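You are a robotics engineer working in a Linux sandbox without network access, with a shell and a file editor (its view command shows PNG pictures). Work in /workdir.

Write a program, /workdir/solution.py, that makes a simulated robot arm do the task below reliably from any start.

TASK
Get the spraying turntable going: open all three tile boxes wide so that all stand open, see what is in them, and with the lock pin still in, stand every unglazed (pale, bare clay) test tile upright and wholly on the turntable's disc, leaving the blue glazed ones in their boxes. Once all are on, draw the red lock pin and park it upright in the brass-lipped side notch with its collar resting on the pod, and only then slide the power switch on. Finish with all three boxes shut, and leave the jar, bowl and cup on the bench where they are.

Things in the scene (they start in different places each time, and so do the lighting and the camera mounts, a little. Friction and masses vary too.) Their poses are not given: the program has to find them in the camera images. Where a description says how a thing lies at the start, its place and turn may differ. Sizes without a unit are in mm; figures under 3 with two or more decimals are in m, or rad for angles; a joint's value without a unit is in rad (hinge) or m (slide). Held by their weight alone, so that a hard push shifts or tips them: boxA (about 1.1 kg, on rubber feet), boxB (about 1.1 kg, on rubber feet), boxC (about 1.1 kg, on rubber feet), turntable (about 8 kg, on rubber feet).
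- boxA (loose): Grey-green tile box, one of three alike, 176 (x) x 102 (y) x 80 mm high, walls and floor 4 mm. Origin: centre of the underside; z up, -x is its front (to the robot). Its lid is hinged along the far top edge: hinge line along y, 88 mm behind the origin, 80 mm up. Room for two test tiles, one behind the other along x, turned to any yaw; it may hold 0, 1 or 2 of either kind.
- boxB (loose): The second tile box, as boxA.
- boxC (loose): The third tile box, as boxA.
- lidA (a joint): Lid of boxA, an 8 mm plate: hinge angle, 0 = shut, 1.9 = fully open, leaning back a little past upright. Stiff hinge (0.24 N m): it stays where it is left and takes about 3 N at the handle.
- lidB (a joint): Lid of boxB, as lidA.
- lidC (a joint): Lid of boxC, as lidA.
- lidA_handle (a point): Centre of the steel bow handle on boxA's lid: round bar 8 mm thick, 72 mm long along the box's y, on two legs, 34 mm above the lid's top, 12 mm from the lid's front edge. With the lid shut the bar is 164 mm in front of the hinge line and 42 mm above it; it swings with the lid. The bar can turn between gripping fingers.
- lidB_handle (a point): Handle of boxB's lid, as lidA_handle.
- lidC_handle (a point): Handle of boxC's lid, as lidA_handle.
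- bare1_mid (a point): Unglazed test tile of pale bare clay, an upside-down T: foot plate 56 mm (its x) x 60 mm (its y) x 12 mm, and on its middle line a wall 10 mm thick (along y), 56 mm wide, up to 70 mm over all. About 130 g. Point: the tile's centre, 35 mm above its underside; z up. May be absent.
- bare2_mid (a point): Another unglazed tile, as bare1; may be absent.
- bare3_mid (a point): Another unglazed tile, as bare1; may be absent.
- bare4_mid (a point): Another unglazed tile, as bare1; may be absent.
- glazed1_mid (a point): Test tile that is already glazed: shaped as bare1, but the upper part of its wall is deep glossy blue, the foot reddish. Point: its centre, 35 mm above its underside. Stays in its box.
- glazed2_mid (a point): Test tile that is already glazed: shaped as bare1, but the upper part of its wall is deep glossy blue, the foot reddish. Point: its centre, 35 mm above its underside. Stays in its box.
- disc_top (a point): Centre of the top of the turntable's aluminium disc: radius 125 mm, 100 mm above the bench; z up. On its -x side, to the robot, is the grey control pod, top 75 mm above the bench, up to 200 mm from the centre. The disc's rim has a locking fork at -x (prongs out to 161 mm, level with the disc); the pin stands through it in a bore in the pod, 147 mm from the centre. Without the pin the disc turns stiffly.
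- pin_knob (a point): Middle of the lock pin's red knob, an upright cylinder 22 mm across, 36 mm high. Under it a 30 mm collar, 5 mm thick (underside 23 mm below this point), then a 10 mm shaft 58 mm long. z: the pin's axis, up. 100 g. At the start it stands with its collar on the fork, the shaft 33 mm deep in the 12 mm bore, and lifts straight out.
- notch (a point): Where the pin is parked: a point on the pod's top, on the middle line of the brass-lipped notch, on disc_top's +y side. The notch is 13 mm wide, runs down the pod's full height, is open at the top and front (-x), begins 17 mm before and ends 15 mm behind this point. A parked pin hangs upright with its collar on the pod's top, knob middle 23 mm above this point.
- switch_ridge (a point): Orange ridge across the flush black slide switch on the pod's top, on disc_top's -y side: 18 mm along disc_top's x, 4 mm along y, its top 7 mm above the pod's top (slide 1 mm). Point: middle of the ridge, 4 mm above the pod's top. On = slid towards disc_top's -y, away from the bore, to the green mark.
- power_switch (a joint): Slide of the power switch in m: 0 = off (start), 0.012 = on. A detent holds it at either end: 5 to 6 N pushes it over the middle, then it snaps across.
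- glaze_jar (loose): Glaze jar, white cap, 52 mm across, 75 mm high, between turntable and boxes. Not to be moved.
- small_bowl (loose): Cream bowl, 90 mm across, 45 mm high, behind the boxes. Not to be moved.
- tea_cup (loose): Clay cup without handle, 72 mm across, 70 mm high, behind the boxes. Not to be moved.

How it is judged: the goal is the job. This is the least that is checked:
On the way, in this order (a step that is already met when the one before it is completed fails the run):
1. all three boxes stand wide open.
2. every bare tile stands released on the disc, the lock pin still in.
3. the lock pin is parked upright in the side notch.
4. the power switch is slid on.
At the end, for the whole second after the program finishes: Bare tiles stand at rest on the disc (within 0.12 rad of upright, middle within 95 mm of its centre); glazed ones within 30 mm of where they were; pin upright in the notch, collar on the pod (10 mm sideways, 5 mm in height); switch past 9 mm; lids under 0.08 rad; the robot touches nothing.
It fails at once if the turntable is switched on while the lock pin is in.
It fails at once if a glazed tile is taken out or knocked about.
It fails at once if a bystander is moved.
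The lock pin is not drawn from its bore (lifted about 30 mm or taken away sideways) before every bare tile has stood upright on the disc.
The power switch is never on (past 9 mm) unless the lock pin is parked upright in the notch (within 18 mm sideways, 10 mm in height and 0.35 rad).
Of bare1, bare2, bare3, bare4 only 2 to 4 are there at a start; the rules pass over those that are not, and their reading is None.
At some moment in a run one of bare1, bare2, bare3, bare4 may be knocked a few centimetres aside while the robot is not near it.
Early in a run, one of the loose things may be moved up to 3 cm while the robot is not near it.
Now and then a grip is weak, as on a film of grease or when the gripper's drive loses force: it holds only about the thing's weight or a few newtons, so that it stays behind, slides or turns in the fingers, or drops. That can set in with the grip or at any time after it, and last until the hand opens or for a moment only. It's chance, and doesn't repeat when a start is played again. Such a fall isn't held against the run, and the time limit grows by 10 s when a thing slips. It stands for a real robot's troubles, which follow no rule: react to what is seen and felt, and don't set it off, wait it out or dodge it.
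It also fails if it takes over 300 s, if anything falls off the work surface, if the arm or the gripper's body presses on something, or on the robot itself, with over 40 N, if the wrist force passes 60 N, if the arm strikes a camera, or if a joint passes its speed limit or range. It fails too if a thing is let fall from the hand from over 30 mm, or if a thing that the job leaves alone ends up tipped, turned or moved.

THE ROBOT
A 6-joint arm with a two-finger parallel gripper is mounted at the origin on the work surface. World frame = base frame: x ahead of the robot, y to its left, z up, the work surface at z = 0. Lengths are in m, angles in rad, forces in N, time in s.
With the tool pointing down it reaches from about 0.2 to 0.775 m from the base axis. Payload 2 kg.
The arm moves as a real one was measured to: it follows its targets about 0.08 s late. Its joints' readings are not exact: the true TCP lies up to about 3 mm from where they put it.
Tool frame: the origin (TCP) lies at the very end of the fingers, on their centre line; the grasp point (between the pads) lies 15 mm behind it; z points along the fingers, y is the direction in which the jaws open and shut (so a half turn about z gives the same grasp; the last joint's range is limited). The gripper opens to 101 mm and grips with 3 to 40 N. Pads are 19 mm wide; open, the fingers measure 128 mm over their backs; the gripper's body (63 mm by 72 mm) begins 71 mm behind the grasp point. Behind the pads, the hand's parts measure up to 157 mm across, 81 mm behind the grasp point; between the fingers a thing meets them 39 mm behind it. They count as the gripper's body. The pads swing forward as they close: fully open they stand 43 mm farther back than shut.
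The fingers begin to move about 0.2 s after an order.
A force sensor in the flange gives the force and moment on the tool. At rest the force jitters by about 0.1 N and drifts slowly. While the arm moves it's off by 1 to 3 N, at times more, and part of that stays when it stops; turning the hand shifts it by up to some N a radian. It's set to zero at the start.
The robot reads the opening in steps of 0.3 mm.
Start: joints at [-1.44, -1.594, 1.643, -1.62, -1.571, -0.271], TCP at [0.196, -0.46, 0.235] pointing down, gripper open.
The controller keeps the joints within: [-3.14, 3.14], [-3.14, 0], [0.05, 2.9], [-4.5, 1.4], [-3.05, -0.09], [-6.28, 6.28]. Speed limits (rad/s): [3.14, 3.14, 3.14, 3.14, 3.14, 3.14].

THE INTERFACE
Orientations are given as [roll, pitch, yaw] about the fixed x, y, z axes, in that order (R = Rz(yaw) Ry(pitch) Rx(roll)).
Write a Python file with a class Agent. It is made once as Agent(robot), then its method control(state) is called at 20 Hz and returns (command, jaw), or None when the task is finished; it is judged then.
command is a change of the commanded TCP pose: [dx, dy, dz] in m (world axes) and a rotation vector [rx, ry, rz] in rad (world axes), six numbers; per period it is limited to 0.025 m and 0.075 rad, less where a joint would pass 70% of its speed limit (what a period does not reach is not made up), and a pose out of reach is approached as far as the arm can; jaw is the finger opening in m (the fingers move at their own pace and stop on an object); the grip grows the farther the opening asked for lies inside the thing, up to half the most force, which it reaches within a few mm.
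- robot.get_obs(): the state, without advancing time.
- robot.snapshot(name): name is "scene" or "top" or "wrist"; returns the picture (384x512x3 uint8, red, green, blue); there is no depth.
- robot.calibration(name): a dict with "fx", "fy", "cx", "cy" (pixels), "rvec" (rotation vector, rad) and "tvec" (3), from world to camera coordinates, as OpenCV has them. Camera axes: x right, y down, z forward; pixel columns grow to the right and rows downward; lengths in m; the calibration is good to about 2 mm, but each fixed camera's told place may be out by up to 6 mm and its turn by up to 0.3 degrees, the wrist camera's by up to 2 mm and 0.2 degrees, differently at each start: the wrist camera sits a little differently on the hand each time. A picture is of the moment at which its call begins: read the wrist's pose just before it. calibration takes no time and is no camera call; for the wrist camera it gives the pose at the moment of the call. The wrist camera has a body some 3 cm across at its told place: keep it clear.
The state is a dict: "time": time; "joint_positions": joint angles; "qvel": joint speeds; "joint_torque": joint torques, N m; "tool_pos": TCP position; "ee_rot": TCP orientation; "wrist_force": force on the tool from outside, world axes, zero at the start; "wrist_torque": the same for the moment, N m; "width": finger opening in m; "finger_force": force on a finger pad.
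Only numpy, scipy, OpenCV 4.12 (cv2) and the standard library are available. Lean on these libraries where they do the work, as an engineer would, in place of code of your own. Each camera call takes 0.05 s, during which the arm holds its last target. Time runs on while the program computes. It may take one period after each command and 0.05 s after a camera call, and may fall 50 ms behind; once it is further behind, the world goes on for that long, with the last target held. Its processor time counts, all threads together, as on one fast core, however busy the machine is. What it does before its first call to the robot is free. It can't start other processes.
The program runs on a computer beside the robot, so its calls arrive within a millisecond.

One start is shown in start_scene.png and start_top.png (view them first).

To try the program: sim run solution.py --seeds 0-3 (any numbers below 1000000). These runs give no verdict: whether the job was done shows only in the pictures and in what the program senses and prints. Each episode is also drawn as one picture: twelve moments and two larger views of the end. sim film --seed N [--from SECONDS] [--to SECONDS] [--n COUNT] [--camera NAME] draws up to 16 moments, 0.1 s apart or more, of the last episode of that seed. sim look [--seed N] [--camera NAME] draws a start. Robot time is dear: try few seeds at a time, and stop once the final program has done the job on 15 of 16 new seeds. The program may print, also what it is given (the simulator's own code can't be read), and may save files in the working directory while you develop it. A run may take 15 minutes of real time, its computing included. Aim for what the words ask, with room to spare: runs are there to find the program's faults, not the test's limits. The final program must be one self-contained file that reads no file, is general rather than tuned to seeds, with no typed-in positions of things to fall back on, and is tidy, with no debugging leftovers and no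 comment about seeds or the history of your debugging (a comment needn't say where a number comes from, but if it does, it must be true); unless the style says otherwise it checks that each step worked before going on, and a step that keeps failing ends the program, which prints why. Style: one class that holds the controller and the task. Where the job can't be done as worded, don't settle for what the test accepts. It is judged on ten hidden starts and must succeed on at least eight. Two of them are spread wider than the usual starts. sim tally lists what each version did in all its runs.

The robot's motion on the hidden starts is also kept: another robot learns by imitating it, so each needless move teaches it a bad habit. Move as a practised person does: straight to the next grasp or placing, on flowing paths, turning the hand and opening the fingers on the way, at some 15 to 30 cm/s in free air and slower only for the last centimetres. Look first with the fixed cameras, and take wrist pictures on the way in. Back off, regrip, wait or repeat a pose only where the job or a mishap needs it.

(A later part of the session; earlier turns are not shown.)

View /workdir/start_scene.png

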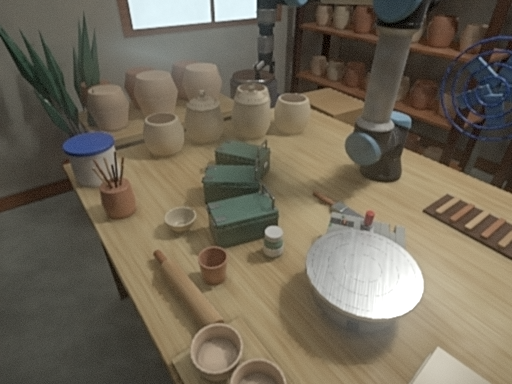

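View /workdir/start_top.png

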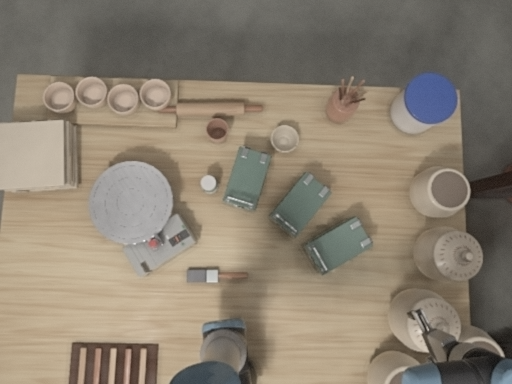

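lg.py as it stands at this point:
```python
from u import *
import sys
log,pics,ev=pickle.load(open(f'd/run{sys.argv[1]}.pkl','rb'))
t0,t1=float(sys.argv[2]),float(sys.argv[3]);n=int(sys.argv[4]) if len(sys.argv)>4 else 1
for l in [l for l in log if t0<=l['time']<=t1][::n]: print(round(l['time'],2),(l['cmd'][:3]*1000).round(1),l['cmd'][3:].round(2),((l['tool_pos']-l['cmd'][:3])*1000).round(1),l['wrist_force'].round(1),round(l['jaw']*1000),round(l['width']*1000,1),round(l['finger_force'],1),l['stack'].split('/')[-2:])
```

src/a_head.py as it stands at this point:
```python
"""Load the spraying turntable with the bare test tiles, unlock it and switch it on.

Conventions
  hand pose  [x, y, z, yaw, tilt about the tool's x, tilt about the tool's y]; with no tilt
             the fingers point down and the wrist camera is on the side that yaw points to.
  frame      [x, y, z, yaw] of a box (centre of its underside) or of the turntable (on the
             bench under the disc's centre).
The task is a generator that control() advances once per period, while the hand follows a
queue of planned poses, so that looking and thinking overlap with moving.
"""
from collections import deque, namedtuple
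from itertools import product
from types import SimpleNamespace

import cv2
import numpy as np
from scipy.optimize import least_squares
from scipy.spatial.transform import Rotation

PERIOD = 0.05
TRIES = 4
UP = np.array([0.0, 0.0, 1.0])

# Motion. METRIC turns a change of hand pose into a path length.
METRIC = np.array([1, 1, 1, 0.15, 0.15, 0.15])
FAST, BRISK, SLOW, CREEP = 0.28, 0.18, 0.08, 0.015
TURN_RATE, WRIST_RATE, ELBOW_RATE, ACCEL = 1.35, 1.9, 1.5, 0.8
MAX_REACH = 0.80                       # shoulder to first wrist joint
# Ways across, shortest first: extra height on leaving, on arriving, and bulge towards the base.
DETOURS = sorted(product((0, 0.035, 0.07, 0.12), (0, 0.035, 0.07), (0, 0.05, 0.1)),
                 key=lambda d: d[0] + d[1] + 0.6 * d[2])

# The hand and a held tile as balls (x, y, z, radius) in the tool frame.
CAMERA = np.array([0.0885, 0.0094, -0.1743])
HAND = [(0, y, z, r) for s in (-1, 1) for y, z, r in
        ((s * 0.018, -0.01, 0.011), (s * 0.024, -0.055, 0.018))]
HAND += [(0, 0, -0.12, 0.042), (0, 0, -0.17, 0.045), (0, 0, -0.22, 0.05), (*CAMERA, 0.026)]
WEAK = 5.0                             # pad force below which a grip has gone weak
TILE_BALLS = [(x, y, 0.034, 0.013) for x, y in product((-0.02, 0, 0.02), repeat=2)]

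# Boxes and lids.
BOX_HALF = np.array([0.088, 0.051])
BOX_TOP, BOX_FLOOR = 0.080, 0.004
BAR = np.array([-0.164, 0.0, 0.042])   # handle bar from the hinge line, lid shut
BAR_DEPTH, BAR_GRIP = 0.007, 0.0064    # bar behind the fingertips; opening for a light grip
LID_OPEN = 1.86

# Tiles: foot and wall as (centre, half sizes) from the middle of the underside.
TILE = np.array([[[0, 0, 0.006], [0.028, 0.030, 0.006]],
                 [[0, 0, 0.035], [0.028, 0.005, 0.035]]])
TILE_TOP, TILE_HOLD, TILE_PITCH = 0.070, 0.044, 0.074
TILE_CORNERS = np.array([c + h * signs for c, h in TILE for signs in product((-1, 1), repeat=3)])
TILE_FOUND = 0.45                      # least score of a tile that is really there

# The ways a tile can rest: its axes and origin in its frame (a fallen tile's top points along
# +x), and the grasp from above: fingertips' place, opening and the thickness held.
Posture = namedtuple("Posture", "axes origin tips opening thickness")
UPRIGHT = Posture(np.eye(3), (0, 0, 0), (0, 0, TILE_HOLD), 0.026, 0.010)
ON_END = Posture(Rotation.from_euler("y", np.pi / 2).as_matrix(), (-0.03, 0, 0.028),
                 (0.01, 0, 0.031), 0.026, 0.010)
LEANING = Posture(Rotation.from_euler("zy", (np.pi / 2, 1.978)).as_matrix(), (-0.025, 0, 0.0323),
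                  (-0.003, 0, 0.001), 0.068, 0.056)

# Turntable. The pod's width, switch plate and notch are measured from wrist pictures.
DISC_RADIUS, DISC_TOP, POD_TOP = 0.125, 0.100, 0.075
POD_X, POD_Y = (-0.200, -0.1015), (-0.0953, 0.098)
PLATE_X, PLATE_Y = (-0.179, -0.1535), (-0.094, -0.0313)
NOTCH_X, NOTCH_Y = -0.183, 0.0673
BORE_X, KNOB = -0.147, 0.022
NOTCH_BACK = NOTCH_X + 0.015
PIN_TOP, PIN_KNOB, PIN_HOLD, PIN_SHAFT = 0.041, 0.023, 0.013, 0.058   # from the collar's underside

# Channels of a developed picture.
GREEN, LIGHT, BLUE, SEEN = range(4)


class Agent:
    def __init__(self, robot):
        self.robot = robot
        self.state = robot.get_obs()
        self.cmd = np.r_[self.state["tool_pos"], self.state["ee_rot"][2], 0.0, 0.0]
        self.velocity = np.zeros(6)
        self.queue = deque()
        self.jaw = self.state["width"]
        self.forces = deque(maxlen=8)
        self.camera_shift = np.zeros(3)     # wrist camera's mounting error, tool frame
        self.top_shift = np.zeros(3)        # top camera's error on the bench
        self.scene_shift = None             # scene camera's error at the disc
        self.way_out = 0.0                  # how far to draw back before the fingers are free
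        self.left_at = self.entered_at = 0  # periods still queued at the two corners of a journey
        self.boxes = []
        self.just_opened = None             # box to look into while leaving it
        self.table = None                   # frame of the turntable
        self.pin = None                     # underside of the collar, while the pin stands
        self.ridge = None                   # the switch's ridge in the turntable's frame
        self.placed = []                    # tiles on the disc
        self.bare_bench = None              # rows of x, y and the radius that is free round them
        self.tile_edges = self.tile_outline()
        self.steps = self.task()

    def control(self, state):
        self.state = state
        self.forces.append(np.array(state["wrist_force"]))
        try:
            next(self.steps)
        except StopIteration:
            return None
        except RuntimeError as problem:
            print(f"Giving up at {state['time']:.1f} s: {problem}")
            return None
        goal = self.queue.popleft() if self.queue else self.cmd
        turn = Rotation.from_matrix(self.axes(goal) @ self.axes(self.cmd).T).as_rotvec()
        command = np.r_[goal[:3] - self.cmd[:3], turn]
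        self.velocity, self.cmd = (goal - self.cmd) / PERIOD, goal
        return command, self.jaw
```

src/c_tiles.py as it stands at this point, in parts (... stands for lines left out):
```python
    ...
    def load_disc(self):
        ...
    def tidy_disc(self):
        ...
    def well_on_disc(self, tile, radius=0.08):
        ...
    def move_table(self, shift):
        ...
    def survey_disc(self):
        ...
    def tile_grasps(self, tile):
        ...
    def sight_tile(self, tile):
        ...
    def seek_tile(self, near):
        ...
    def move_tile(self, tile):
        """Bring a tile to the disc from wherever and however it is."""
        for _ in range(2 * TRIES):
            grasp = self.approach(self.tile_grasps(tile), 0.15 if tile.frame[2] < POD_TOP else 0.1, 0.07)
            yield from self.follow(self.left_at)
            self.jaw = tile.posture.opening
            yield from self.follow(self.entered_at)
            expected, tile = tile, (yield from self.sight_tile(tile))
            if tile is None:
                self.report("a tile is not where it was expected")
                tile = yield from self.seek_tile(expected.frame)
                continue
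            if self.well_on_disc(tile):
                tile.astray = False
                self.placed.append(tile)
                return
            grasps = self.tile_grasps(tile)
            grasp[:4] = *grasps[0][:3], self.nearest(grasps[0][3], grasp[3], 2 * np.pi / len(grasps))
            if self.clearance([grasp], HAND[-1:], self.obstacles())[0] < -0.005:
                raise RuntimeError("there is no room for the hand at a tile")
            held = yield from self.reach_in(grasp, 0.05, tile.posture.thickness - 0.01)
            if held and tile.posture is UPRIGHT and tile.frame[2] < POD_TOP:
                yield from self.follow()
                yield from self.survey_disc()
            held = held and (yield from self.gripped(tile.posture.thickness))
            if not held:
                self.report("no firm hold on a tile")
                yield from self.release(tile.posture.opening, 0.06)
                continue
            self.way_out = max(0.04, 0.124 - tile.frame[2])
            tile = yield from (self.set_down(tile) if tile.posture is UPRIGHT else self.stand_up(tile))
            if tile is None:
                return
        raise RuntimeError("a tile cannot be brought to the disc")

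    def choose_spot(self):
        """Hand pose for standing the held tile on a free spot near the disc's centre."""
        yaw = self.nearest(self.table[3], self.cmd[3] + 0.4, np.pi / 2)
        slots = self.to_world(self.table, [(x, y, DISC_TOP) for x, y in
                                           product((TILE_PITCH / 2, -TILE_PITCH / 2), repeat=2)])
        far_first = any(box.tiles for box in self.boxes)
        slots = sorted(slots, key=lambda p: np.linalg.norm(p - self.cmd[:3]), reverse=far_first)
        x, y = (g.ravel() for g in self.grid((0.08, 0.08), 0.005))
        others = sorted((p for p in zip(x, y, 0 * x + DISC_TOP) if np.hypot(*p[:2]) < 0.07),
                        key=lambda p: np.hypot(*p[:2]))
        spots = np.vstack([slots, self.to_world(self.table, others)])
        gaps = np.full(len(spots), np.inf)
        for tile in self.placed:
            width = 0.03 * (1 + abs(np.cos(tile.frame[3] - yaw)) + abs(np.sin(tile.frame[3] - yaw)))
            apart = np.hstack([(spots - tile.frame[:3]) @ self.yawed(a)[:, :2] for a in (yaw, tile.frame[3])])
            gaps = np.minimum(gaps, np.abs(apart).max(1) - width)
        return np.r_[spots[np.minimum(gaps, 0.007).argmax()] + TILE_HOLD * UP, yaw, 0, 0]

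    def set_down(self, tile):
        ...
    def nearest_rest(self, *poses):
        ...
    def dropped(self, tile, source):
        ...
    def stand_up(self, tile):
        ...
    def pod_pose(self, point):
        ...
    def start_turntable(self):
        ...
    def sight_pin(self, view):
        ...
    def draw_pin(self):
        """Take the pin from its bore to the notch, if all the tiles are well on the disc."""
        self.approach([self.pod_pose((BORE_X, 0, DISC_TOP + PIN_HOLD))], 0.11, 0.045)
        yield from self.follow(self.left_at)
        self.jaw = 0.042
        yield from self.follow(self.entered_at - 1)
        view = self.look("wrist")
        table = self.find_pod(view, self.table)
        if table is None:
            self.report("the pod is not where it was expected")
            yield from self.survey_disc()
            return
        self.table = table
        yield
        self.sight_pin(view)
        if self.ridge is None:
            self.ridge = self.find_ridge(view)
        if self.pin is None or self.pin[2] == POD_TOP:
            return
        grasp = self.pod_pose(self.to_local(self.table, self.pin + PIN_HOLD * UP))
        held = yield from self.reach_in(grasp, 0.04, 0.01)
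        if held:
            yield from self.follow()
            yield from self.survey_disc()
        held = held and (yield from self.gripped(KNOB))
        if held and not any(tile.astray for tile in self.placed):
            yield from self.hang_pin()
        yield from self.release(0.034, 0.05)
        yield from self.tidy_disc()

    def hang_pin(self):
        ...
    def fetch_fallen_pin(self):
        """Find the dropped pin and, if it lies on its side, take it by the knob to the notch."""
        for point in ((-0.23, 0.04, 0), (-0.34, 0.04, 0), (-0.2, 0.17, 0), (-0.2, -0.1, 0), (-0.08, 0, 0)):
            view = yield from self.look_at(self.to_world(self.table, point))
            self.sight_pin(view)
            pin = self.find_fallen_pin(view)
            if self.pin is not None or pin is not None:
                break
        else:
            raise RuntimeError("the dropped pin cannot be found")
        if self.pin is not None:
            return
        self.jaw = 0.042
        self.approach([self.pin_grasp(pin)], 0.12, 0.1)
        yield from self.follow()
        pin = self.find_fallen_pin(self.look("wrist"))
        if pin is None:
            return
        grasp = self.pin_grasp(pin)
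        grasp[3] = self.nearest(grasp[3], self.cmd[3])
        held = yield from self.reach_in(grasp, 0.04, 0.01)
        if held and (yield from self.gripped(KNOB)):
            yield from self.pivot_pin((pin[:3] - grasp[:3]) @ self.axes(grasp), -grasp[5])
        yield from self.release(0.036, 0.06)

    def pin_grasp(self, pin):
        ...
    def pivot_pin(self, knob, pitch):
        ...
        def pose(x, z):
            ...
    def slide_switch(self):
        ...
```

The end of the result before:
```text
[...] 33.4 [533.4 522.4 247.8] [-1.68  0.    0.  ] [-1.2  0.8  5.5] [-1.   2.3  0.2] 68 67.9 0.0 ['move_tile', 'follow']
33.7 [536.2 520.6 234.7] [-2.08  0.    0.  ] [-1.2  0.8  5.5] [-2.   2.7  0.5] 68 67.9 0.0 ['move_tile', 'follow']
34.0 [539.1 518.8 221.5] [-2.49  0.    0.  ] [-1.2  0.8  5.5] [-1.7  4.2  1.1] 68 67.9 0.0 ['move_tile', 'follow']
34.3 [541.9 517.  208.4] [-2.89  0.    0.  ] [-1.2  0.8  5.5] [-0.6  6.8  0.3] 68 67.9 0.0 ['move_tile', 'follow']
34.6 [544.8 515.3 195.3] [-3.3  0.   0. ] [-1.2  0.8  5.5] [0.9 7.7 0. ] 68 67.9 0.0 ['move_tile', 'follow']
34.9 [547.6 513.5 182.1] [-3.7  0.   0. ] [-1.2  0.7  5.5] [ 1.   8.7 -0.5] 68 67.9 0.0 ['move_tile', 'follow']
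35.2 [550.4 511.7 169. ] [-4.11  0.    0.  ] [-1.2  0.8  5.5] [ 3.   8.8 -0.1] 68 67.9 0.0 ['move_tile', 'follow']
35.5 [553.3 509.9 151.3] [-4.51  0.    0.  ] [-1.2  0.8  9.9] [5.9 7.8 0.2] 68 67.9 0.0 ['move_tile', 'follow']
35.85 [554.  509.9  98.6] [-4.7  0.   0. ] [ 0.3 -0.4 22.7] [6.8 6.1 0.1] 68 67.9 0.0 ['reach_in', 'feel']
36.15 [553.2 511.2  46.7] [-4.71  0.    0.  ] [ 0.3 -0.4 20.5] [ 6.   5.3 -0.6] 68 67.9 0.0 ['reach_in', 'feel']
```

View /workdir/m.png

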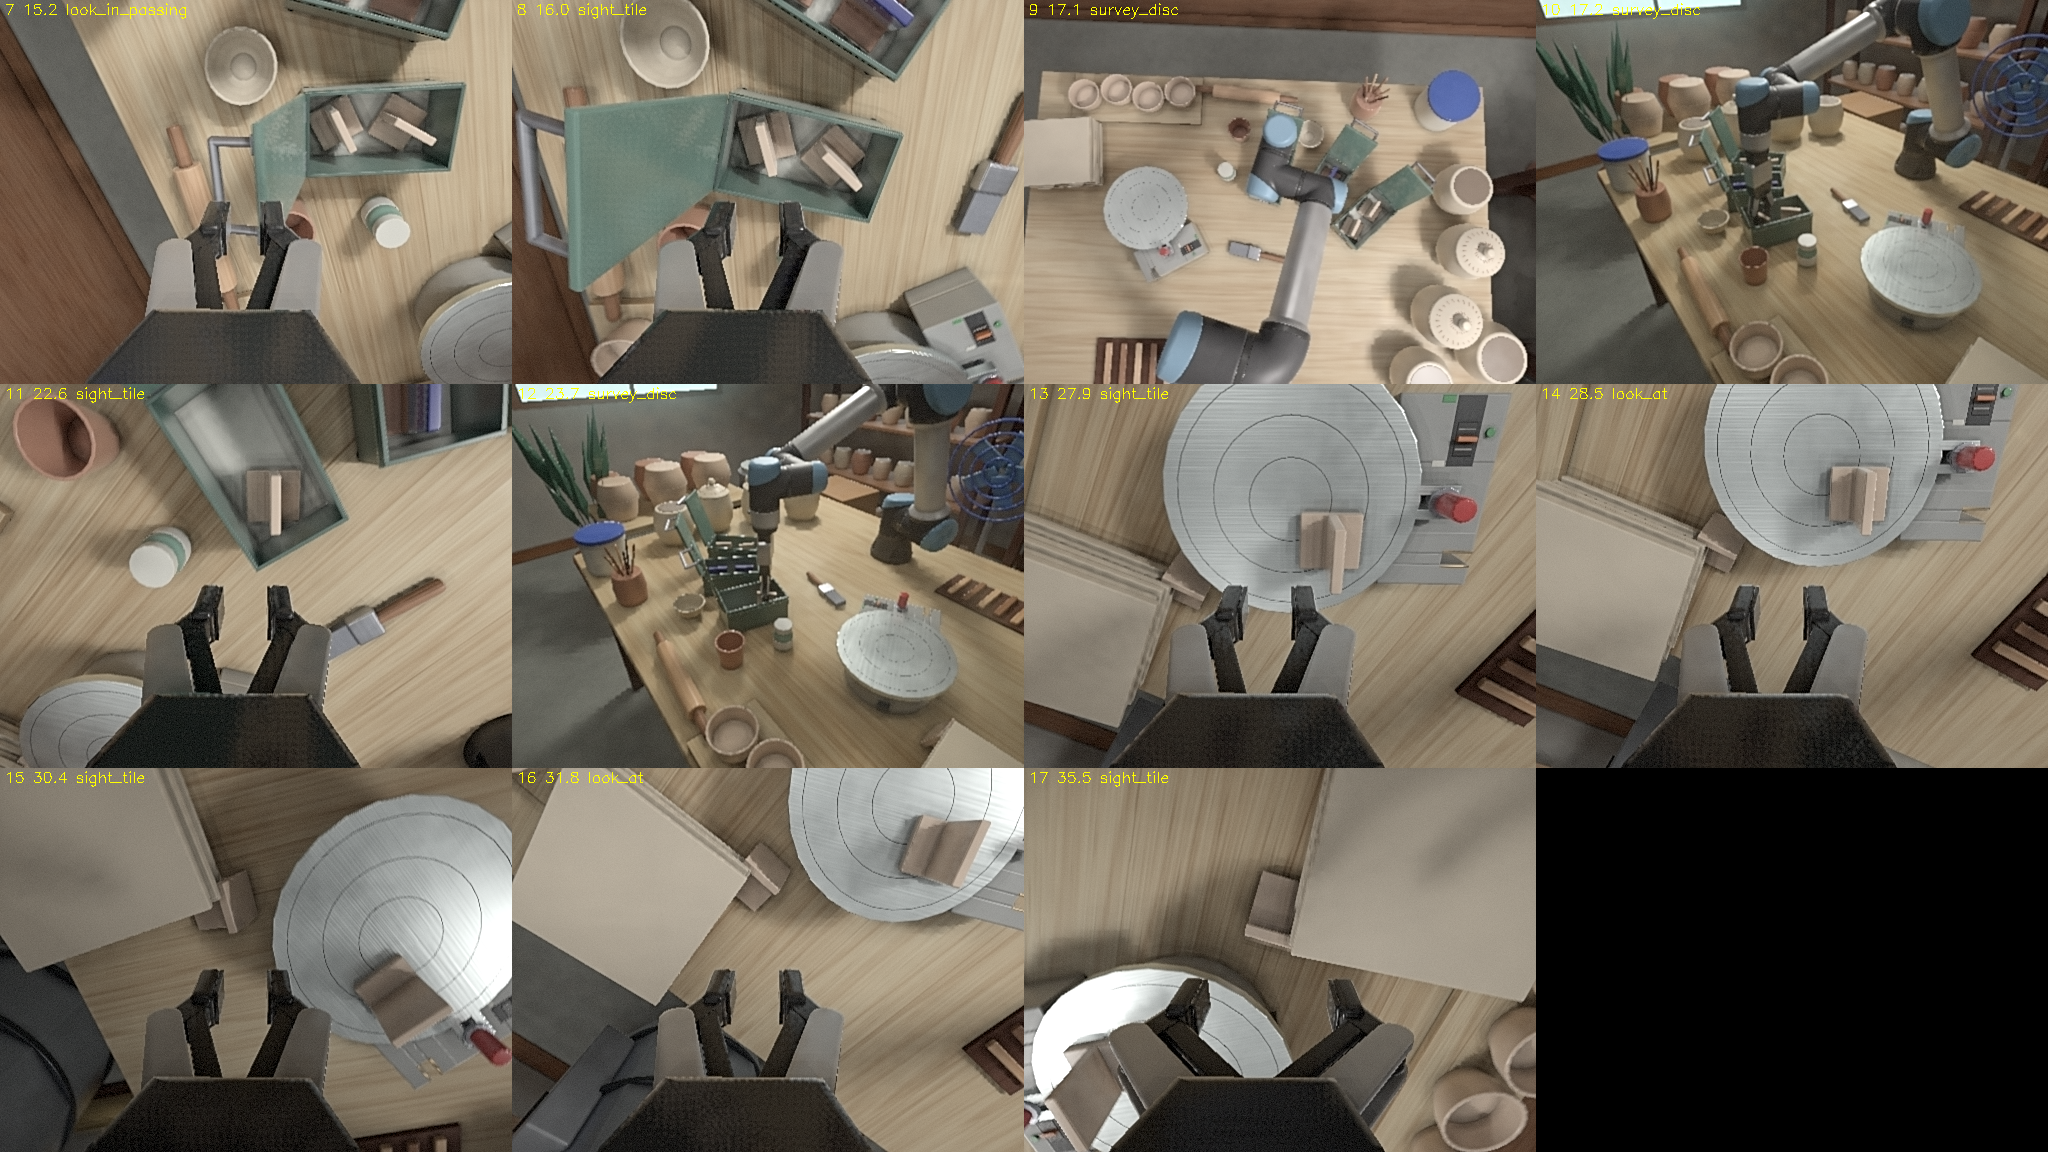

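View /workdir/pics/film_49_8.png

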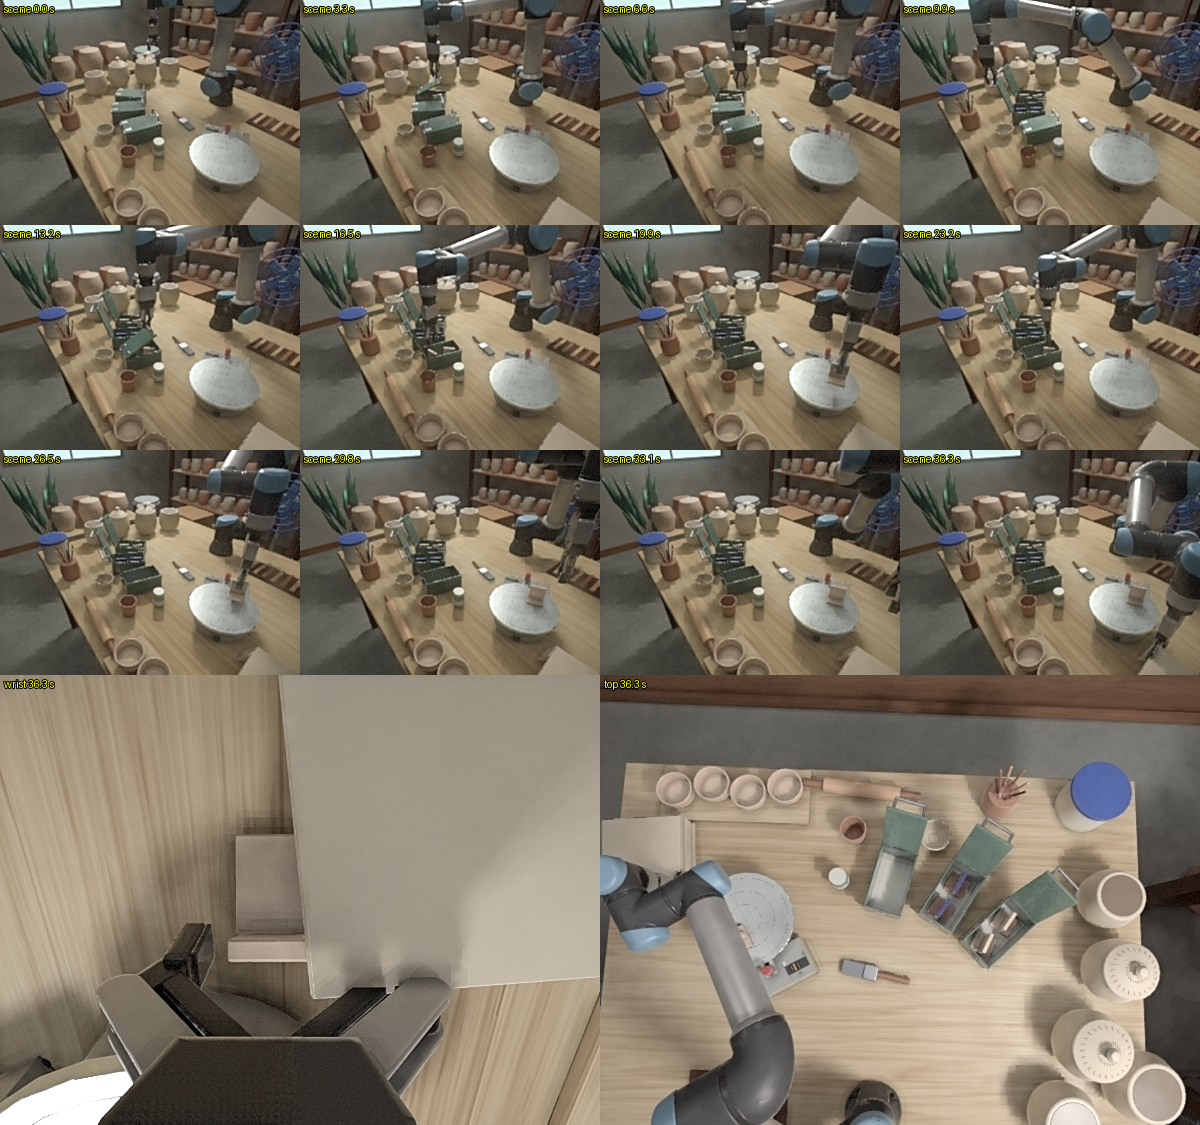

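```bash
cd /workdir && sim film --seed 8 --from 21.2 --to 23.4 --n 16 --camera top; python lg.py 8 35.4 37 1 | cut -c1-200; python - <<'E'
import pickle,numpy as np
np.set_printoptions(precision=4,suppress=True)
log,pics,ev=pickle.load(open('d/run8.pkl','rb'))
print(pics[-1][5]['table'])
for e in ev:
    if e[0]>27 and e[1]=='tiles' and e[3]: print(round(e[0],2),e[2],e[3])
E
```

```text
picture: /workdir/pics/part_0_8.png
35.4 [552.3 510.5 160.1] [-4.38  0.    0.  ] [-1.2  0.8  5.6] [4.9 8.5 0.9] 68 67.9 0.0 ['move_tile', 'follow']
35.45 [552.8 510.2 156.7] [-4.45  0.    0.  ] [-1.2  0.7  6.8] [4.7 7.8 1.2] 68 67.9 0.0 ['move_tile', 'follow']
35.5 [553.3 509.9 151.3] [-4.51  0.    0.  ] [-1.2  0.8  9.9] [5.9 7.8 0.2] 68 67.9 0.0 ['move_tile', 'follow']
35.55 [553.7 509.6 143.5] [-4.57  0.    0.  ] [-1.   0.8 14.8] [6.2 7.  1.4] 68 67.9 0.0 ['search_tiles', 'search_tiles']
35.65 [554.1 509.4 134.7] [-4.63  0.    0.  ] [-0.9  0.4 16.6] [5.3 6.4 1.3] 68 67.9 0.0 ['reach_in', 'feel']
35.7 [554.2 509.4 125.6] [-4.67  0.    0.  ] [-0.4  0.5 21.2] [5.7 7.7 0.9] 68 67.9 0.0 ['reach_in', 'feel']
35.75 [554.3 509.5 116.6] [-4.69  0.    0.  ] [-0.1  0.3 22.7] [6.4 6.6 0.8] 68 67.9 0.0 ['reach_in', 'feel']
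35.8 [554.2 509.7 107.6] [-4.7  0.   0. ] [ 0.1 -0.1 22.8] [8.  6.4 0.9] 68 67.9 0.0 ['reach_in', 'feel']
35.85 [554.  509.9  98.6] [-4.7  0.   0. ] [ 0.3 -0.4 22.7] [6.8 6.1 0.1] 68 67.9 0.0 ['reach_in', 'feel']
35.9 [553.9 510.2  89.6] [-4.7  0.   0. ] [ 0.3 -0.5 22.6] [ 7.6  6.2 -0.2] 68 67.9 0.0 ['reach_in', 'feel']
35.95 [553.7 510.4  80.6] [-4.71  0.    0.  ] [ 0.4 -0.6 22.5] [ 7.   5.3 -1.2] 68 67.9 0.0 ['reach_in', 'feel']
36.0 [553.6 510.7  71.6] [-4.71  0.    0.  ] [ 0.5 -0.6 22.5] [6.5 6.  0.4] 68 67.9 0.0 ['reach_in', 'feel']
36.05 [553.4 510.9  62.7] [-4.71  0.    0.  ] [ 0.4 -0.6 22.5] [6.3 5.9 0.2] 68 67.9 0.0 ['reach_in', 'feel']
36.1 [553.3 511.1  54.3] [-4.71  0.    0.  ] [ 0.4 -0.5 21.8] [6.2 6.  0.1] 68 67.9 0.0 ['reach_in', 'feel']
36.15 [553.2 511.2  46.7] [-4.71  0.    0.  ] [ 0.3 -0.4 20.5] [ 6.   5.3 -0.6] 68 67.9 0.0 ['reach_in', 'feel']
36.2 [553.2 511.2  39.8] [-4.71  0.    0.  ] [ 0.1 -0.2 18.8] [6.4 6.9 0.4] 68 67.9 0.0 ['reach_in', 'feel']
36.25 [553.2 511.3  33.4] [-4.71  0.    0.  ] [ 0.  -0.1 17.2] [6.6 5.8 0.9] 68 67.9 0.0 ['reach_in', 'feel']
36.3 [553.3 511.2  43.4] [-4.71  0.    0.  ] [0. 0. 0.] [-10.8  -6.5  72.9] 68 68.2 40.3 ['feel', 'relieve']
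[0.494  0.3409 0.     0.5099]
28.7 14 [(array([0.5542, 0.4963, 0.    , 0.    ]), np.float32(0.7564019), [True, False])]
28.85 14 [(array([0.5562, 0.4813, 0.    , 4.7124]), np.float32(0.5492497), [False, True])]
29.0 14 [(array([0.5542, 0.4933, 0.    , 4.7124]), np.float32(0.6950611), [False, False])]
29.2 14 [(array([0.5532, 0.4543, 0.1   , 0.0245]), np.float32(0.5417227), [True, False])]
29.6 14 [(array([0.5542, 0.4493, 0.1   , 4.7124]), np.float32(0.5532942), [False, False])]
30.55 15 [(array([0.5572, 0.5313, 0.    , 1.3963]), np.float32(0.49781257), [True, False])]
32.0 16 [(array([0.5542, 0.5033, 0.    , 0.05  ]), np.float32(0.73970383), [True, False])]
32.2 16 [(array([0.5552, 0.5273, 0.    , 1.5463]), np.float32(0.7182269), [False, True])]
32.4 16 [(array([0.5542, 0.5123, 0.    , 1.6208]), np.float32(0.8397104), [False, False])]
35.65 17 [(array([0.5532, 0.5143, 0.    , 1.5708]), np.float32(0.85170525), [False, False])]
```

View /workdir/pics/part_0_8.png

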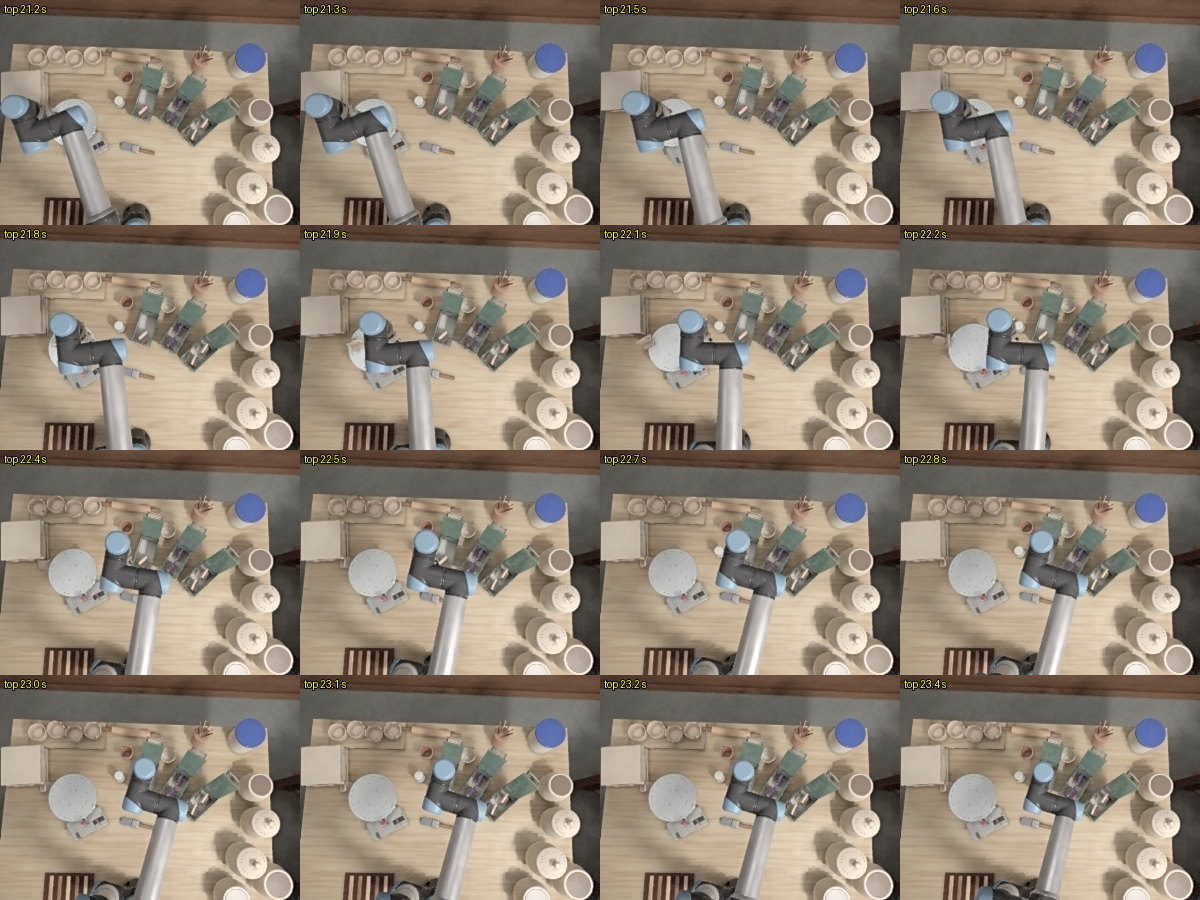

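```bash
cd /workdir && cat u.py | head -40; python - <<'E'
import pickle,numpy as np,cv2
np.set_printoptions(precision=4,suppress=True)
log,pics,ev=pickle.load(open('d/run8.pkl','rb'))
def ray(i,u,v):
    c=pics[i][2]; R=cv2.Rodrigues(np.array(c['rvec']))[0]; e=-R.T@c['tvec']; d=R.T@[(u-c['cx'])/c['fx'],(v-c['cy'])/c['fy'],1]; return e,d/np.linalg.norm(d)
rs=[ray(17,268,184),ray(16,238,106),ray(15,216,134)]
A=sum(np.eye(3)-np.outer(d,d) for e,d in rs); b=sum((np.eye(3)-np.outer(d,d))@e for e,d in rs); print('corner',np.linalg.solve(A,b))
for s in (0,1,3,5,7,9):
    log,pics,ev=pickle.load(open(f'd/run{s}.pkl','rb'))
    print('seed',s,pics[-1][5]['table'])
    for e in ev:
        if e[1]=='tiles' and pics[e[2]][1]=='scene': print('  ',round(e[0],1),[( (t[0][:2]-pics[e[2]][5]['table'][:2]).round(3),round(float(t[1]),2)) for t in e[3]])
E
```

```text
import pickle,numpy as np,cv2
from scipy.spatial.transform import Rotation as Ro
np.set_printoptions(precision=4,suppress=True,linewidth=200)
def mont(ims,n,f):
    ims=ims+[ims[0]*0]*(-len(ims)%n)
    cv2.imwrite(f,np.vstack([np.hstack(ims[i:i+n]) for i in range(0,len(ims),n)])[:,:,::-1])
def proj(c,P):
    P=P@cv2.Rodrigues(c['rvec'])[0].T+c['tvec']
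    return np.stack([P[...,0]/P[...,2]*c['fx']+c['cx'],P[...,1]/P[...,2]*c['fy']+c['cy']],-1)
def rect(c,im,o,eu,ev,ur,vr,res,grid=.01):
    us,vs=np.meshgrid(np.arange(*ur,res),np.arange(*vr,res))
    uv=proj(c,np.array(o)+us[...,None]*np.array(eu)+vs[...,None]*np.array(ev)).astype('f4')
    r=cv2.remap(im,uv,None,cv2.INTER_CUBIC)
    if grid:
      for a in np.arange(np.ceil(ur[0]/grid),ur[1]/grid):
        for b in np.arange(np.ceil(vr[0]/grid),vr[1]/grid):
            cv2.circle(r,(round((a*grid-ur[0])/res),round((b*grid-vr[0])/res)),1,(255,255,0) if a==0 or b==0 else (0,255,255) if a%5==0 or b%5==0 else (0,0,255),-1)
    return r
import glob,time,types
def agent():
    src=''.join(open(f).read() for f in sorted(glob.glob('src/*.py')))
    ns={};exec(compile(src,'sol','exec'),ns);A=ns['Agent'];a=A.__new__(A)
    a.camera_shift=np.zeros(3);a.top_shift=np.zeros(3);a.tile_edges=a.tile_outline();a.ns=ns;return a
def run(g):
    try:
        while 1: next(g)
    except StopIteration as e: return e.value
def dev(a,p): return a.develop(p[1],p[2],p[4],p[3])
def drawtile(a,v,im,t,s=1,col=(255,255,0)):
    tilt,lift=a.ns['POSTURES'][t.posture]
    P=a.to_world(t.frame,a.tile_edges[0]@tilt.T+lift)
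    for uv in a.project(v,P): cv2.circle(im,tuple(np.round((uv+.5)*s-.5).astype(int)),1,col,-1)
corner [0.5692 0.5071 0.0876]
seed 0 [0.4984 0.3682 0.     0.7032]
   29.4 [(array([0.003, 0.049]), 0.79)]
   44.0 [(array([0.003, 0.049]), 0.83)]
   50.3 [(array([0.002, 0.049]), 0.8)]
   50.4 [(array([-0.055,  0.   ]), 0.76)]
   80.5 [(array([-0.022,  0.032]), 0.47)]
   80.6 [(array([-0.058, -0.002]), 0.76)]
   80.8 [(array([-0.044,  0.065]), 0.83)]
seed 1 [0.5138 0.342  0.     0.5108]
   32.9 [(array([0.013, 0.043]), 0.81), (array([-0.054,  0.008]), 0.79)]
seed 3 [0.5357 0.3751 0.     0.7063]
   33.7 [(array([0.   , 0.053]), 1.02)]
   40.0 [(array([0.   , 0.053]), 1.03)]
   46.6 [(array([0.   , 0.053]), 1.02)]
   46.7 [(array([ 0.048, -0.002]), 0.9)]
seed 5 [0.4998 0.388  0.     0.6685]
   40.9 [(array([ 0.047, -0.011]), 0.99)]
   55.4 [(array([ 0.047, -0.011]), 1.01)]
   61.7 [(array([ 0.046, -0.012]), 1.0)]
   61.8 [(array([-0.058, -0.003]), 0.95)]
   91.9 [(array([ 0.048, -0.011]), 0.93)]
   92.0 [(array([-0.031, -0.027]), 0.79)]
   92.2 [(array([-0.04 , -0.035]), 0.93)]
seed 7 [0.5703 0.2789 0.     0.5143]
   85.6 [(array([-0.055,  0.008]), 0.93), (array([-0.016, -0.056]), 0.83), (array([0.01 , 0.043]), 0.82), (array([ 0.043, -0.022]), 0.79)]
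seed 9 [0.5464 0.3015 0.     0.6443]
   24.8 [(array([0.004, 0.051]), 0.91)]
   30.3 [(array([0.  , 0.05]), 0.9)]
   30.4 [(array([-0.013, -0.053]), 0.88)]
   56.0 [(array([-0.003,  0.049]), 0.82)]
   56.0 []
   56.2 [(array([-0.064, -0.009]), 0.84)]
```

```bash
cd /workdir && python - <<'E'
from u import *
a=agent(); log,pics,ev=pickle.load(open('d/run8.pkl','rb'))
ims=[]
for i in (14,15,16,17):
    p=pics[i]; a.camera_shift=p[5]['cam']; v=dev(a,p); P=a.ns['LEANING']
    im=cv2.resize(p[3],None,fx=4,fy=4,interpolation=cv2.INTER_CUBIC)
    W=a.to_world(np.array([0.5532,0.5143,0,1.5708]),a.tile_edges[0]@P.axes.T+P.origin)
    uv=a.project(v,W)
    for q in uv: cv2.circle(im,tuple(np.round((q+.5)*4-.5).astype(int)),2,(255,0,0),-1)
    c=(uv.mean(0)*4).astype(int); ims.append(im[c[1]-250:c[1]+250,c[0]-250:c[0]+250])
mont(ims,4,'m.png')
for l in log[-4:]: print(l['time'],l['tool_pos'],l['wrist_force'],l['wrist_torque'],l['finger_force'],l['width'])
E
```

View /workdir/m.png

```text
36.15 [0.5535 0.5108 0.0672] [ 5.9984  5.3175 -0.6244] [ 0.0066 -0.0005  0.0245] 0.0 0.067876
36.2 [0.5533 0.511  0.0586] [6.3928 6.9422 0.3716] [ 0.0041 -0.0006  0.0333] 0.0 0.067876
36.25 [0.5532 0.5111 0.0506] [6.5709 5.8378 0.879 ] [ 0.0141 -0.0177  0.0349] 0.0 0.067876
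36.3 [0.5533 0.5112 0.0434] [-10.8129  -6.5089  72.9461] [-3.8265  3.2316 -0.3868] 40.32586667686701 0.06816
```

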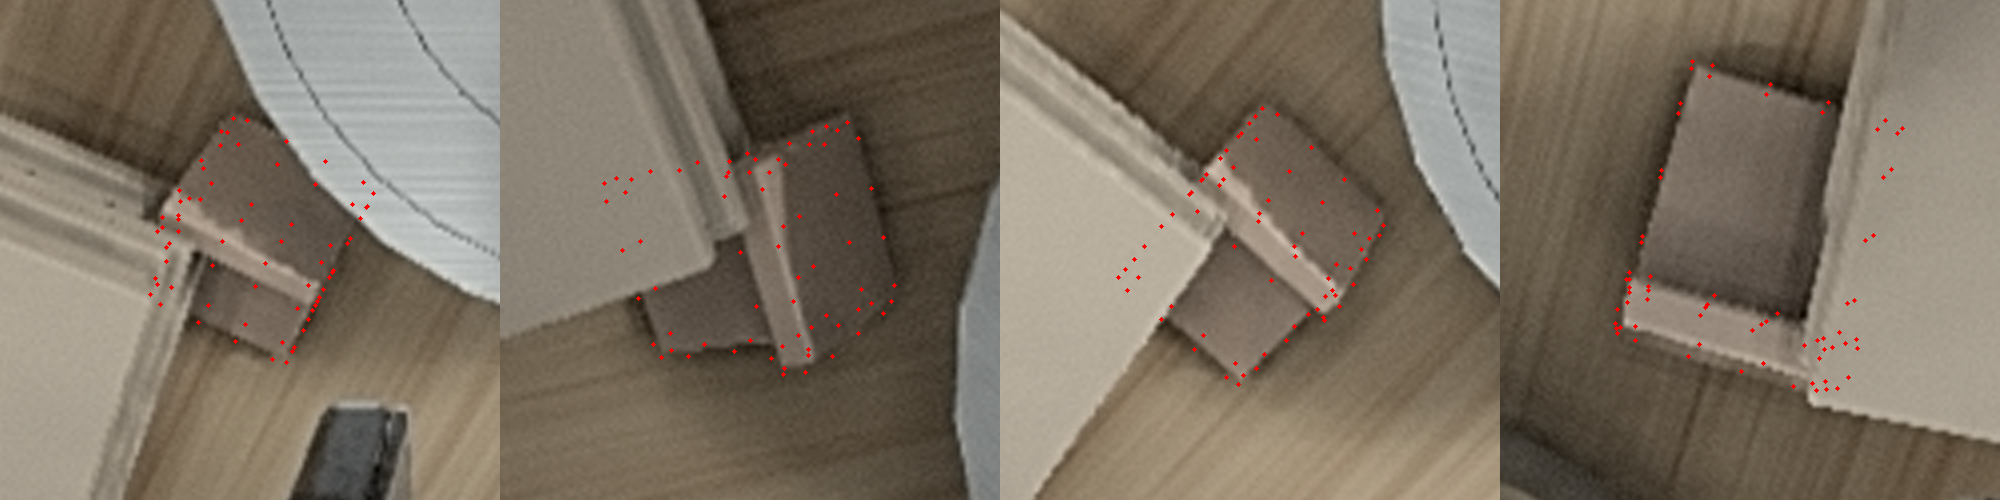

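```bash
cd /workdir && python lg.py 9 30.3 33 3 | cut -c1-200; python - <<'E'
from ed import *
rep('a_head.py','''TILE_TOP, TILE_HOLD, TILE_PITCH = 0.070, 0.044, 0.074
''','''TILE_TOP, TILE_HOLD = 0.070, 0.044
''')
rep('a_head.py','''TILE_FOUND = 0.45                      # least score of a tile that is really there
''','''TILE_FOUND = 0.45                      # least score of a tile that is really there
# Places on the disc for two, three and four tiles: close round the centre, 10 mm between feet.
LAYOUTS = {2: [(0.035, 0), (-0.035, 0)],
           3: [(0.035, 0.026), (-0.035, 0.026), (0, -0.044)],
           4: list(product((0.035, -0.035), repeat=2))}
''')
rep('c_tiles.py','''        slots = self.to_world(self.table, [(x, y, DISC_TOP) for x, y in
                                           product((TILE_PITCH / 2, -TILE_PITCH / 2), repeat=2)])
        far_first = any(box.tiles for box in self.boxes)
        slots = sorted(slots, key=lambda p: np.linalg.norm(p - self.cmd[:3]), reverse=far_first)
''','''        count = len(self.placed) + 1 + sum(len(box.tiles or []) for box in self.boxes)
        slots = self.to_world(self.table, [(x, y, DISC_TOP) for x, y in LAYOUTS[np.clip(count, 2, 4)]])
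        slots = sorted(slots, key=lambda p: -np.linalg.norm(p - self.cmd[:3]))
''')
rep('c_tiles.py','''            held = yield from self.reach_in(grasp, 0.05, tile.posture.thickness - 0.01)
''','''            held = yield from self.reach_in(grasp, 0.05, tile.posture.thickness - 0.01,
                                            wary=tile.posture is not UPRIGHT)
''')
rep('c_tiles.py','''        held = yield from self.reach_in(grasp, 0.04, 0.01)
        if held and (yield from self.gripped(KNOB)):''','''        held = yield from self.reach_in(grasp, 0.04, 0.01, wary=True)
        if held and (yield from self.gripped(KNOB)):''')
repdef('e_motion.py','reach_in','''    def reach_in(self, goal, clear, opening, wary=False):
        """Come straight in over the last `clear` and start closing; False if something is in the way.

        Where the surroundings are unknown, a wary hand goes slowly enough to stop at a touch.
        """
        fingers = self.axes(goal)[:, 2]
        distance = (goal - self.cmd)[:3] @ fingers
        start = self.backed(goal, np.clip(clear, 0.02, max(0.02, distance - 0.01)))
        if wary:
            self.plan((self.backed(goal, min(distance - 0.01, 0.085)), BRISK, 0.005), (goal, 2 * CREEP, 0))
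        else:
            self.plan((start, BRISK, 0.015), (self.backed(goal, 0.012), BRISK * 0.7, 0.006), (goal, SLOW, 0))
        if (yield from self.feel(fingers, 8, remaining=2)):
            return False
        self.jaw = opening
        return True
''')
E
grep -n "TILE_PITCH" src/*; cat ed.py
```

```text
30.3 [429.9 215.2 113. ] [-2.5  0.   0. ] [-0. -0. -0.] [-2.4 -2.   0.3] 10 36.9 0.0 ['search_tiles', 'search_tiles']
30.45 [429.9 215.2 113. ] [-2.5  0.   0. ] [0.1 0.  0.1] [-3.  -1.8  2.2] 10 21.3 17.7 ['draw_pin', 'gripped']
30.6 [429.9 215.2 122. ] [-2.5  0.   0. ] [-0.1 -0.  -8.3] [-2.3 -2.3 -1.8] 10 21.3 17.7 ['hang_pin', 'carry']
30.75 [429.9 215.2 141.6] [-2.5  0.   0. ] [ -0.2  -0.1 -16.5] [-1.9 -2.  -2. ] 10 21.3 17.7 ['hang_pin', 'carry']
30.9 [429.9 215.2 167.5] [-2.5  0.   0. ] [ -0.1  -0.  -21.9] [-2.7 -2.4 -1.5] 10 21.3 17.7 ['hang_pin', 'carry']
31.05 [423.7 217.9 186.7] [-2.5  0.   0. ] [  6.   -2.5 -15.2] [-1.4 -1.7 -1.4] 10 21.3 17.7 ['hang_pin', 'carry']
31.2 [401.4 227.5 187.2] [-2.5  0.   0. ] [19.  -8.1 -0.2] [-2.  -2.4 -0.5] 10 21.3 17.7 ['hang_pin', 'carry']
31.35 [376.7 238.1 184.7] [-2.5  0.   0. ] [20.6 -8.8  2. ] [-3.1 -1.6 -0.9] 10 21.6 5.6 ['hang_pin', 'carry']
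31.5 [361.  244.8 174.2] [-2.5  0.   0. ] [12.3 -5.2  9.4] [-3.7 -1.6 -0.4] 10 21.6 5.6 ['hang_pin', 'carry']
31.65 [359.7 245.4 161.2] [-2.5  0.   0. ] [ 1.1 -0.4 10.8] [-2.8 -0.7 -1.6] 10 21.6 5.6 ['hang_pin', 'carry']
31.8 [359.7 245.4 151.6] [-2.5  0.   0. ] [-0.1  0.   7.6] [-3.  -2.2 -1.1] 10 21.6 5.6 ['hang_pin', 'carry']
31.95 [359.7 245.4 146.9] [-2.5  0.   0. ] [-0.2 -0.   3.9] [-2.3 -1.9 -1.2] 10 21.6 5.6 ['hang_pin', 'carry']
32.1 [359.7 245.4 134. ] [-2.5  0.   0. ] [ 0.   0.  11.4] [-2.1 -1.6 -0.9] 10 21.6 5.6 ['hang_pin', 'carry']
32.25 [359.7 245.4 115.1] [-2.5  0.   0. ] [ 0.1  0.  15.7] [-2.6 -1.9 -1.1] 10 21.6 5.6 ['hang_pin', 'carry']
32.4 [359.7 245.4  96.6] [-2.5  0.   0. ] [-0.   0.  15.3] [-3.4 -2.4 -0.6] 10 21.6 5.6 ['hang_pin', 'carry']
32.55 [359.7 245.4  89.7] [-2.5  0.   0. ] [-0.2 -0.1  5.2] [-3.  -1.8 -1.6] 10 21.6 5.6 ['hang_pin', 'carry']
32.7 [359.7 245.4  87.4] [-2.5  0.   0. ] [-0.2 -0.   1.8] [-3.  -1.7 -1.3] 10 21.6 5.6 ['hang_pin', 'carry']
32.85 [359.7 245.4  88.7] [-2.5  0.   0. ] [ 0.1  0.1 -0.1] [-2.7 -1.9  1.6] 34 21.9 4.8 ['draw_pin', 'release']
33.0 [359.7 245.4  88.7] [-2.5  0.   0. ] [ 0.  0. -0.] [-2.1 -2.2 -0.6] 34 21.9 4.6 ['draw_pin', 'release']
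def rep(f,a,b):
    p='/workdir/src/'+f;s=open(p).read();assert s.count(a)==1,(s.count(a),a);open(p,'w').write(s.replace(a,b))
def repdef(f,name,new):
    import re
    p='/workdir/src/'+f;s=open(p).read()
    m=re.search(r'(    @staticmethod\n)?    def '+name+r'\(.*?(?=\n    (@staticmethod|def |# ---)|\Z)',s,re.S);assert m,name
    t=s[:m.start()]+new.strip('\n')+'\n'+('\n' if m.end()==len(s) else '')+s[m.end():] if new.strip() else s[:m.start()]+s[m.end()+1:]
    open(p,'w').write(t)
```

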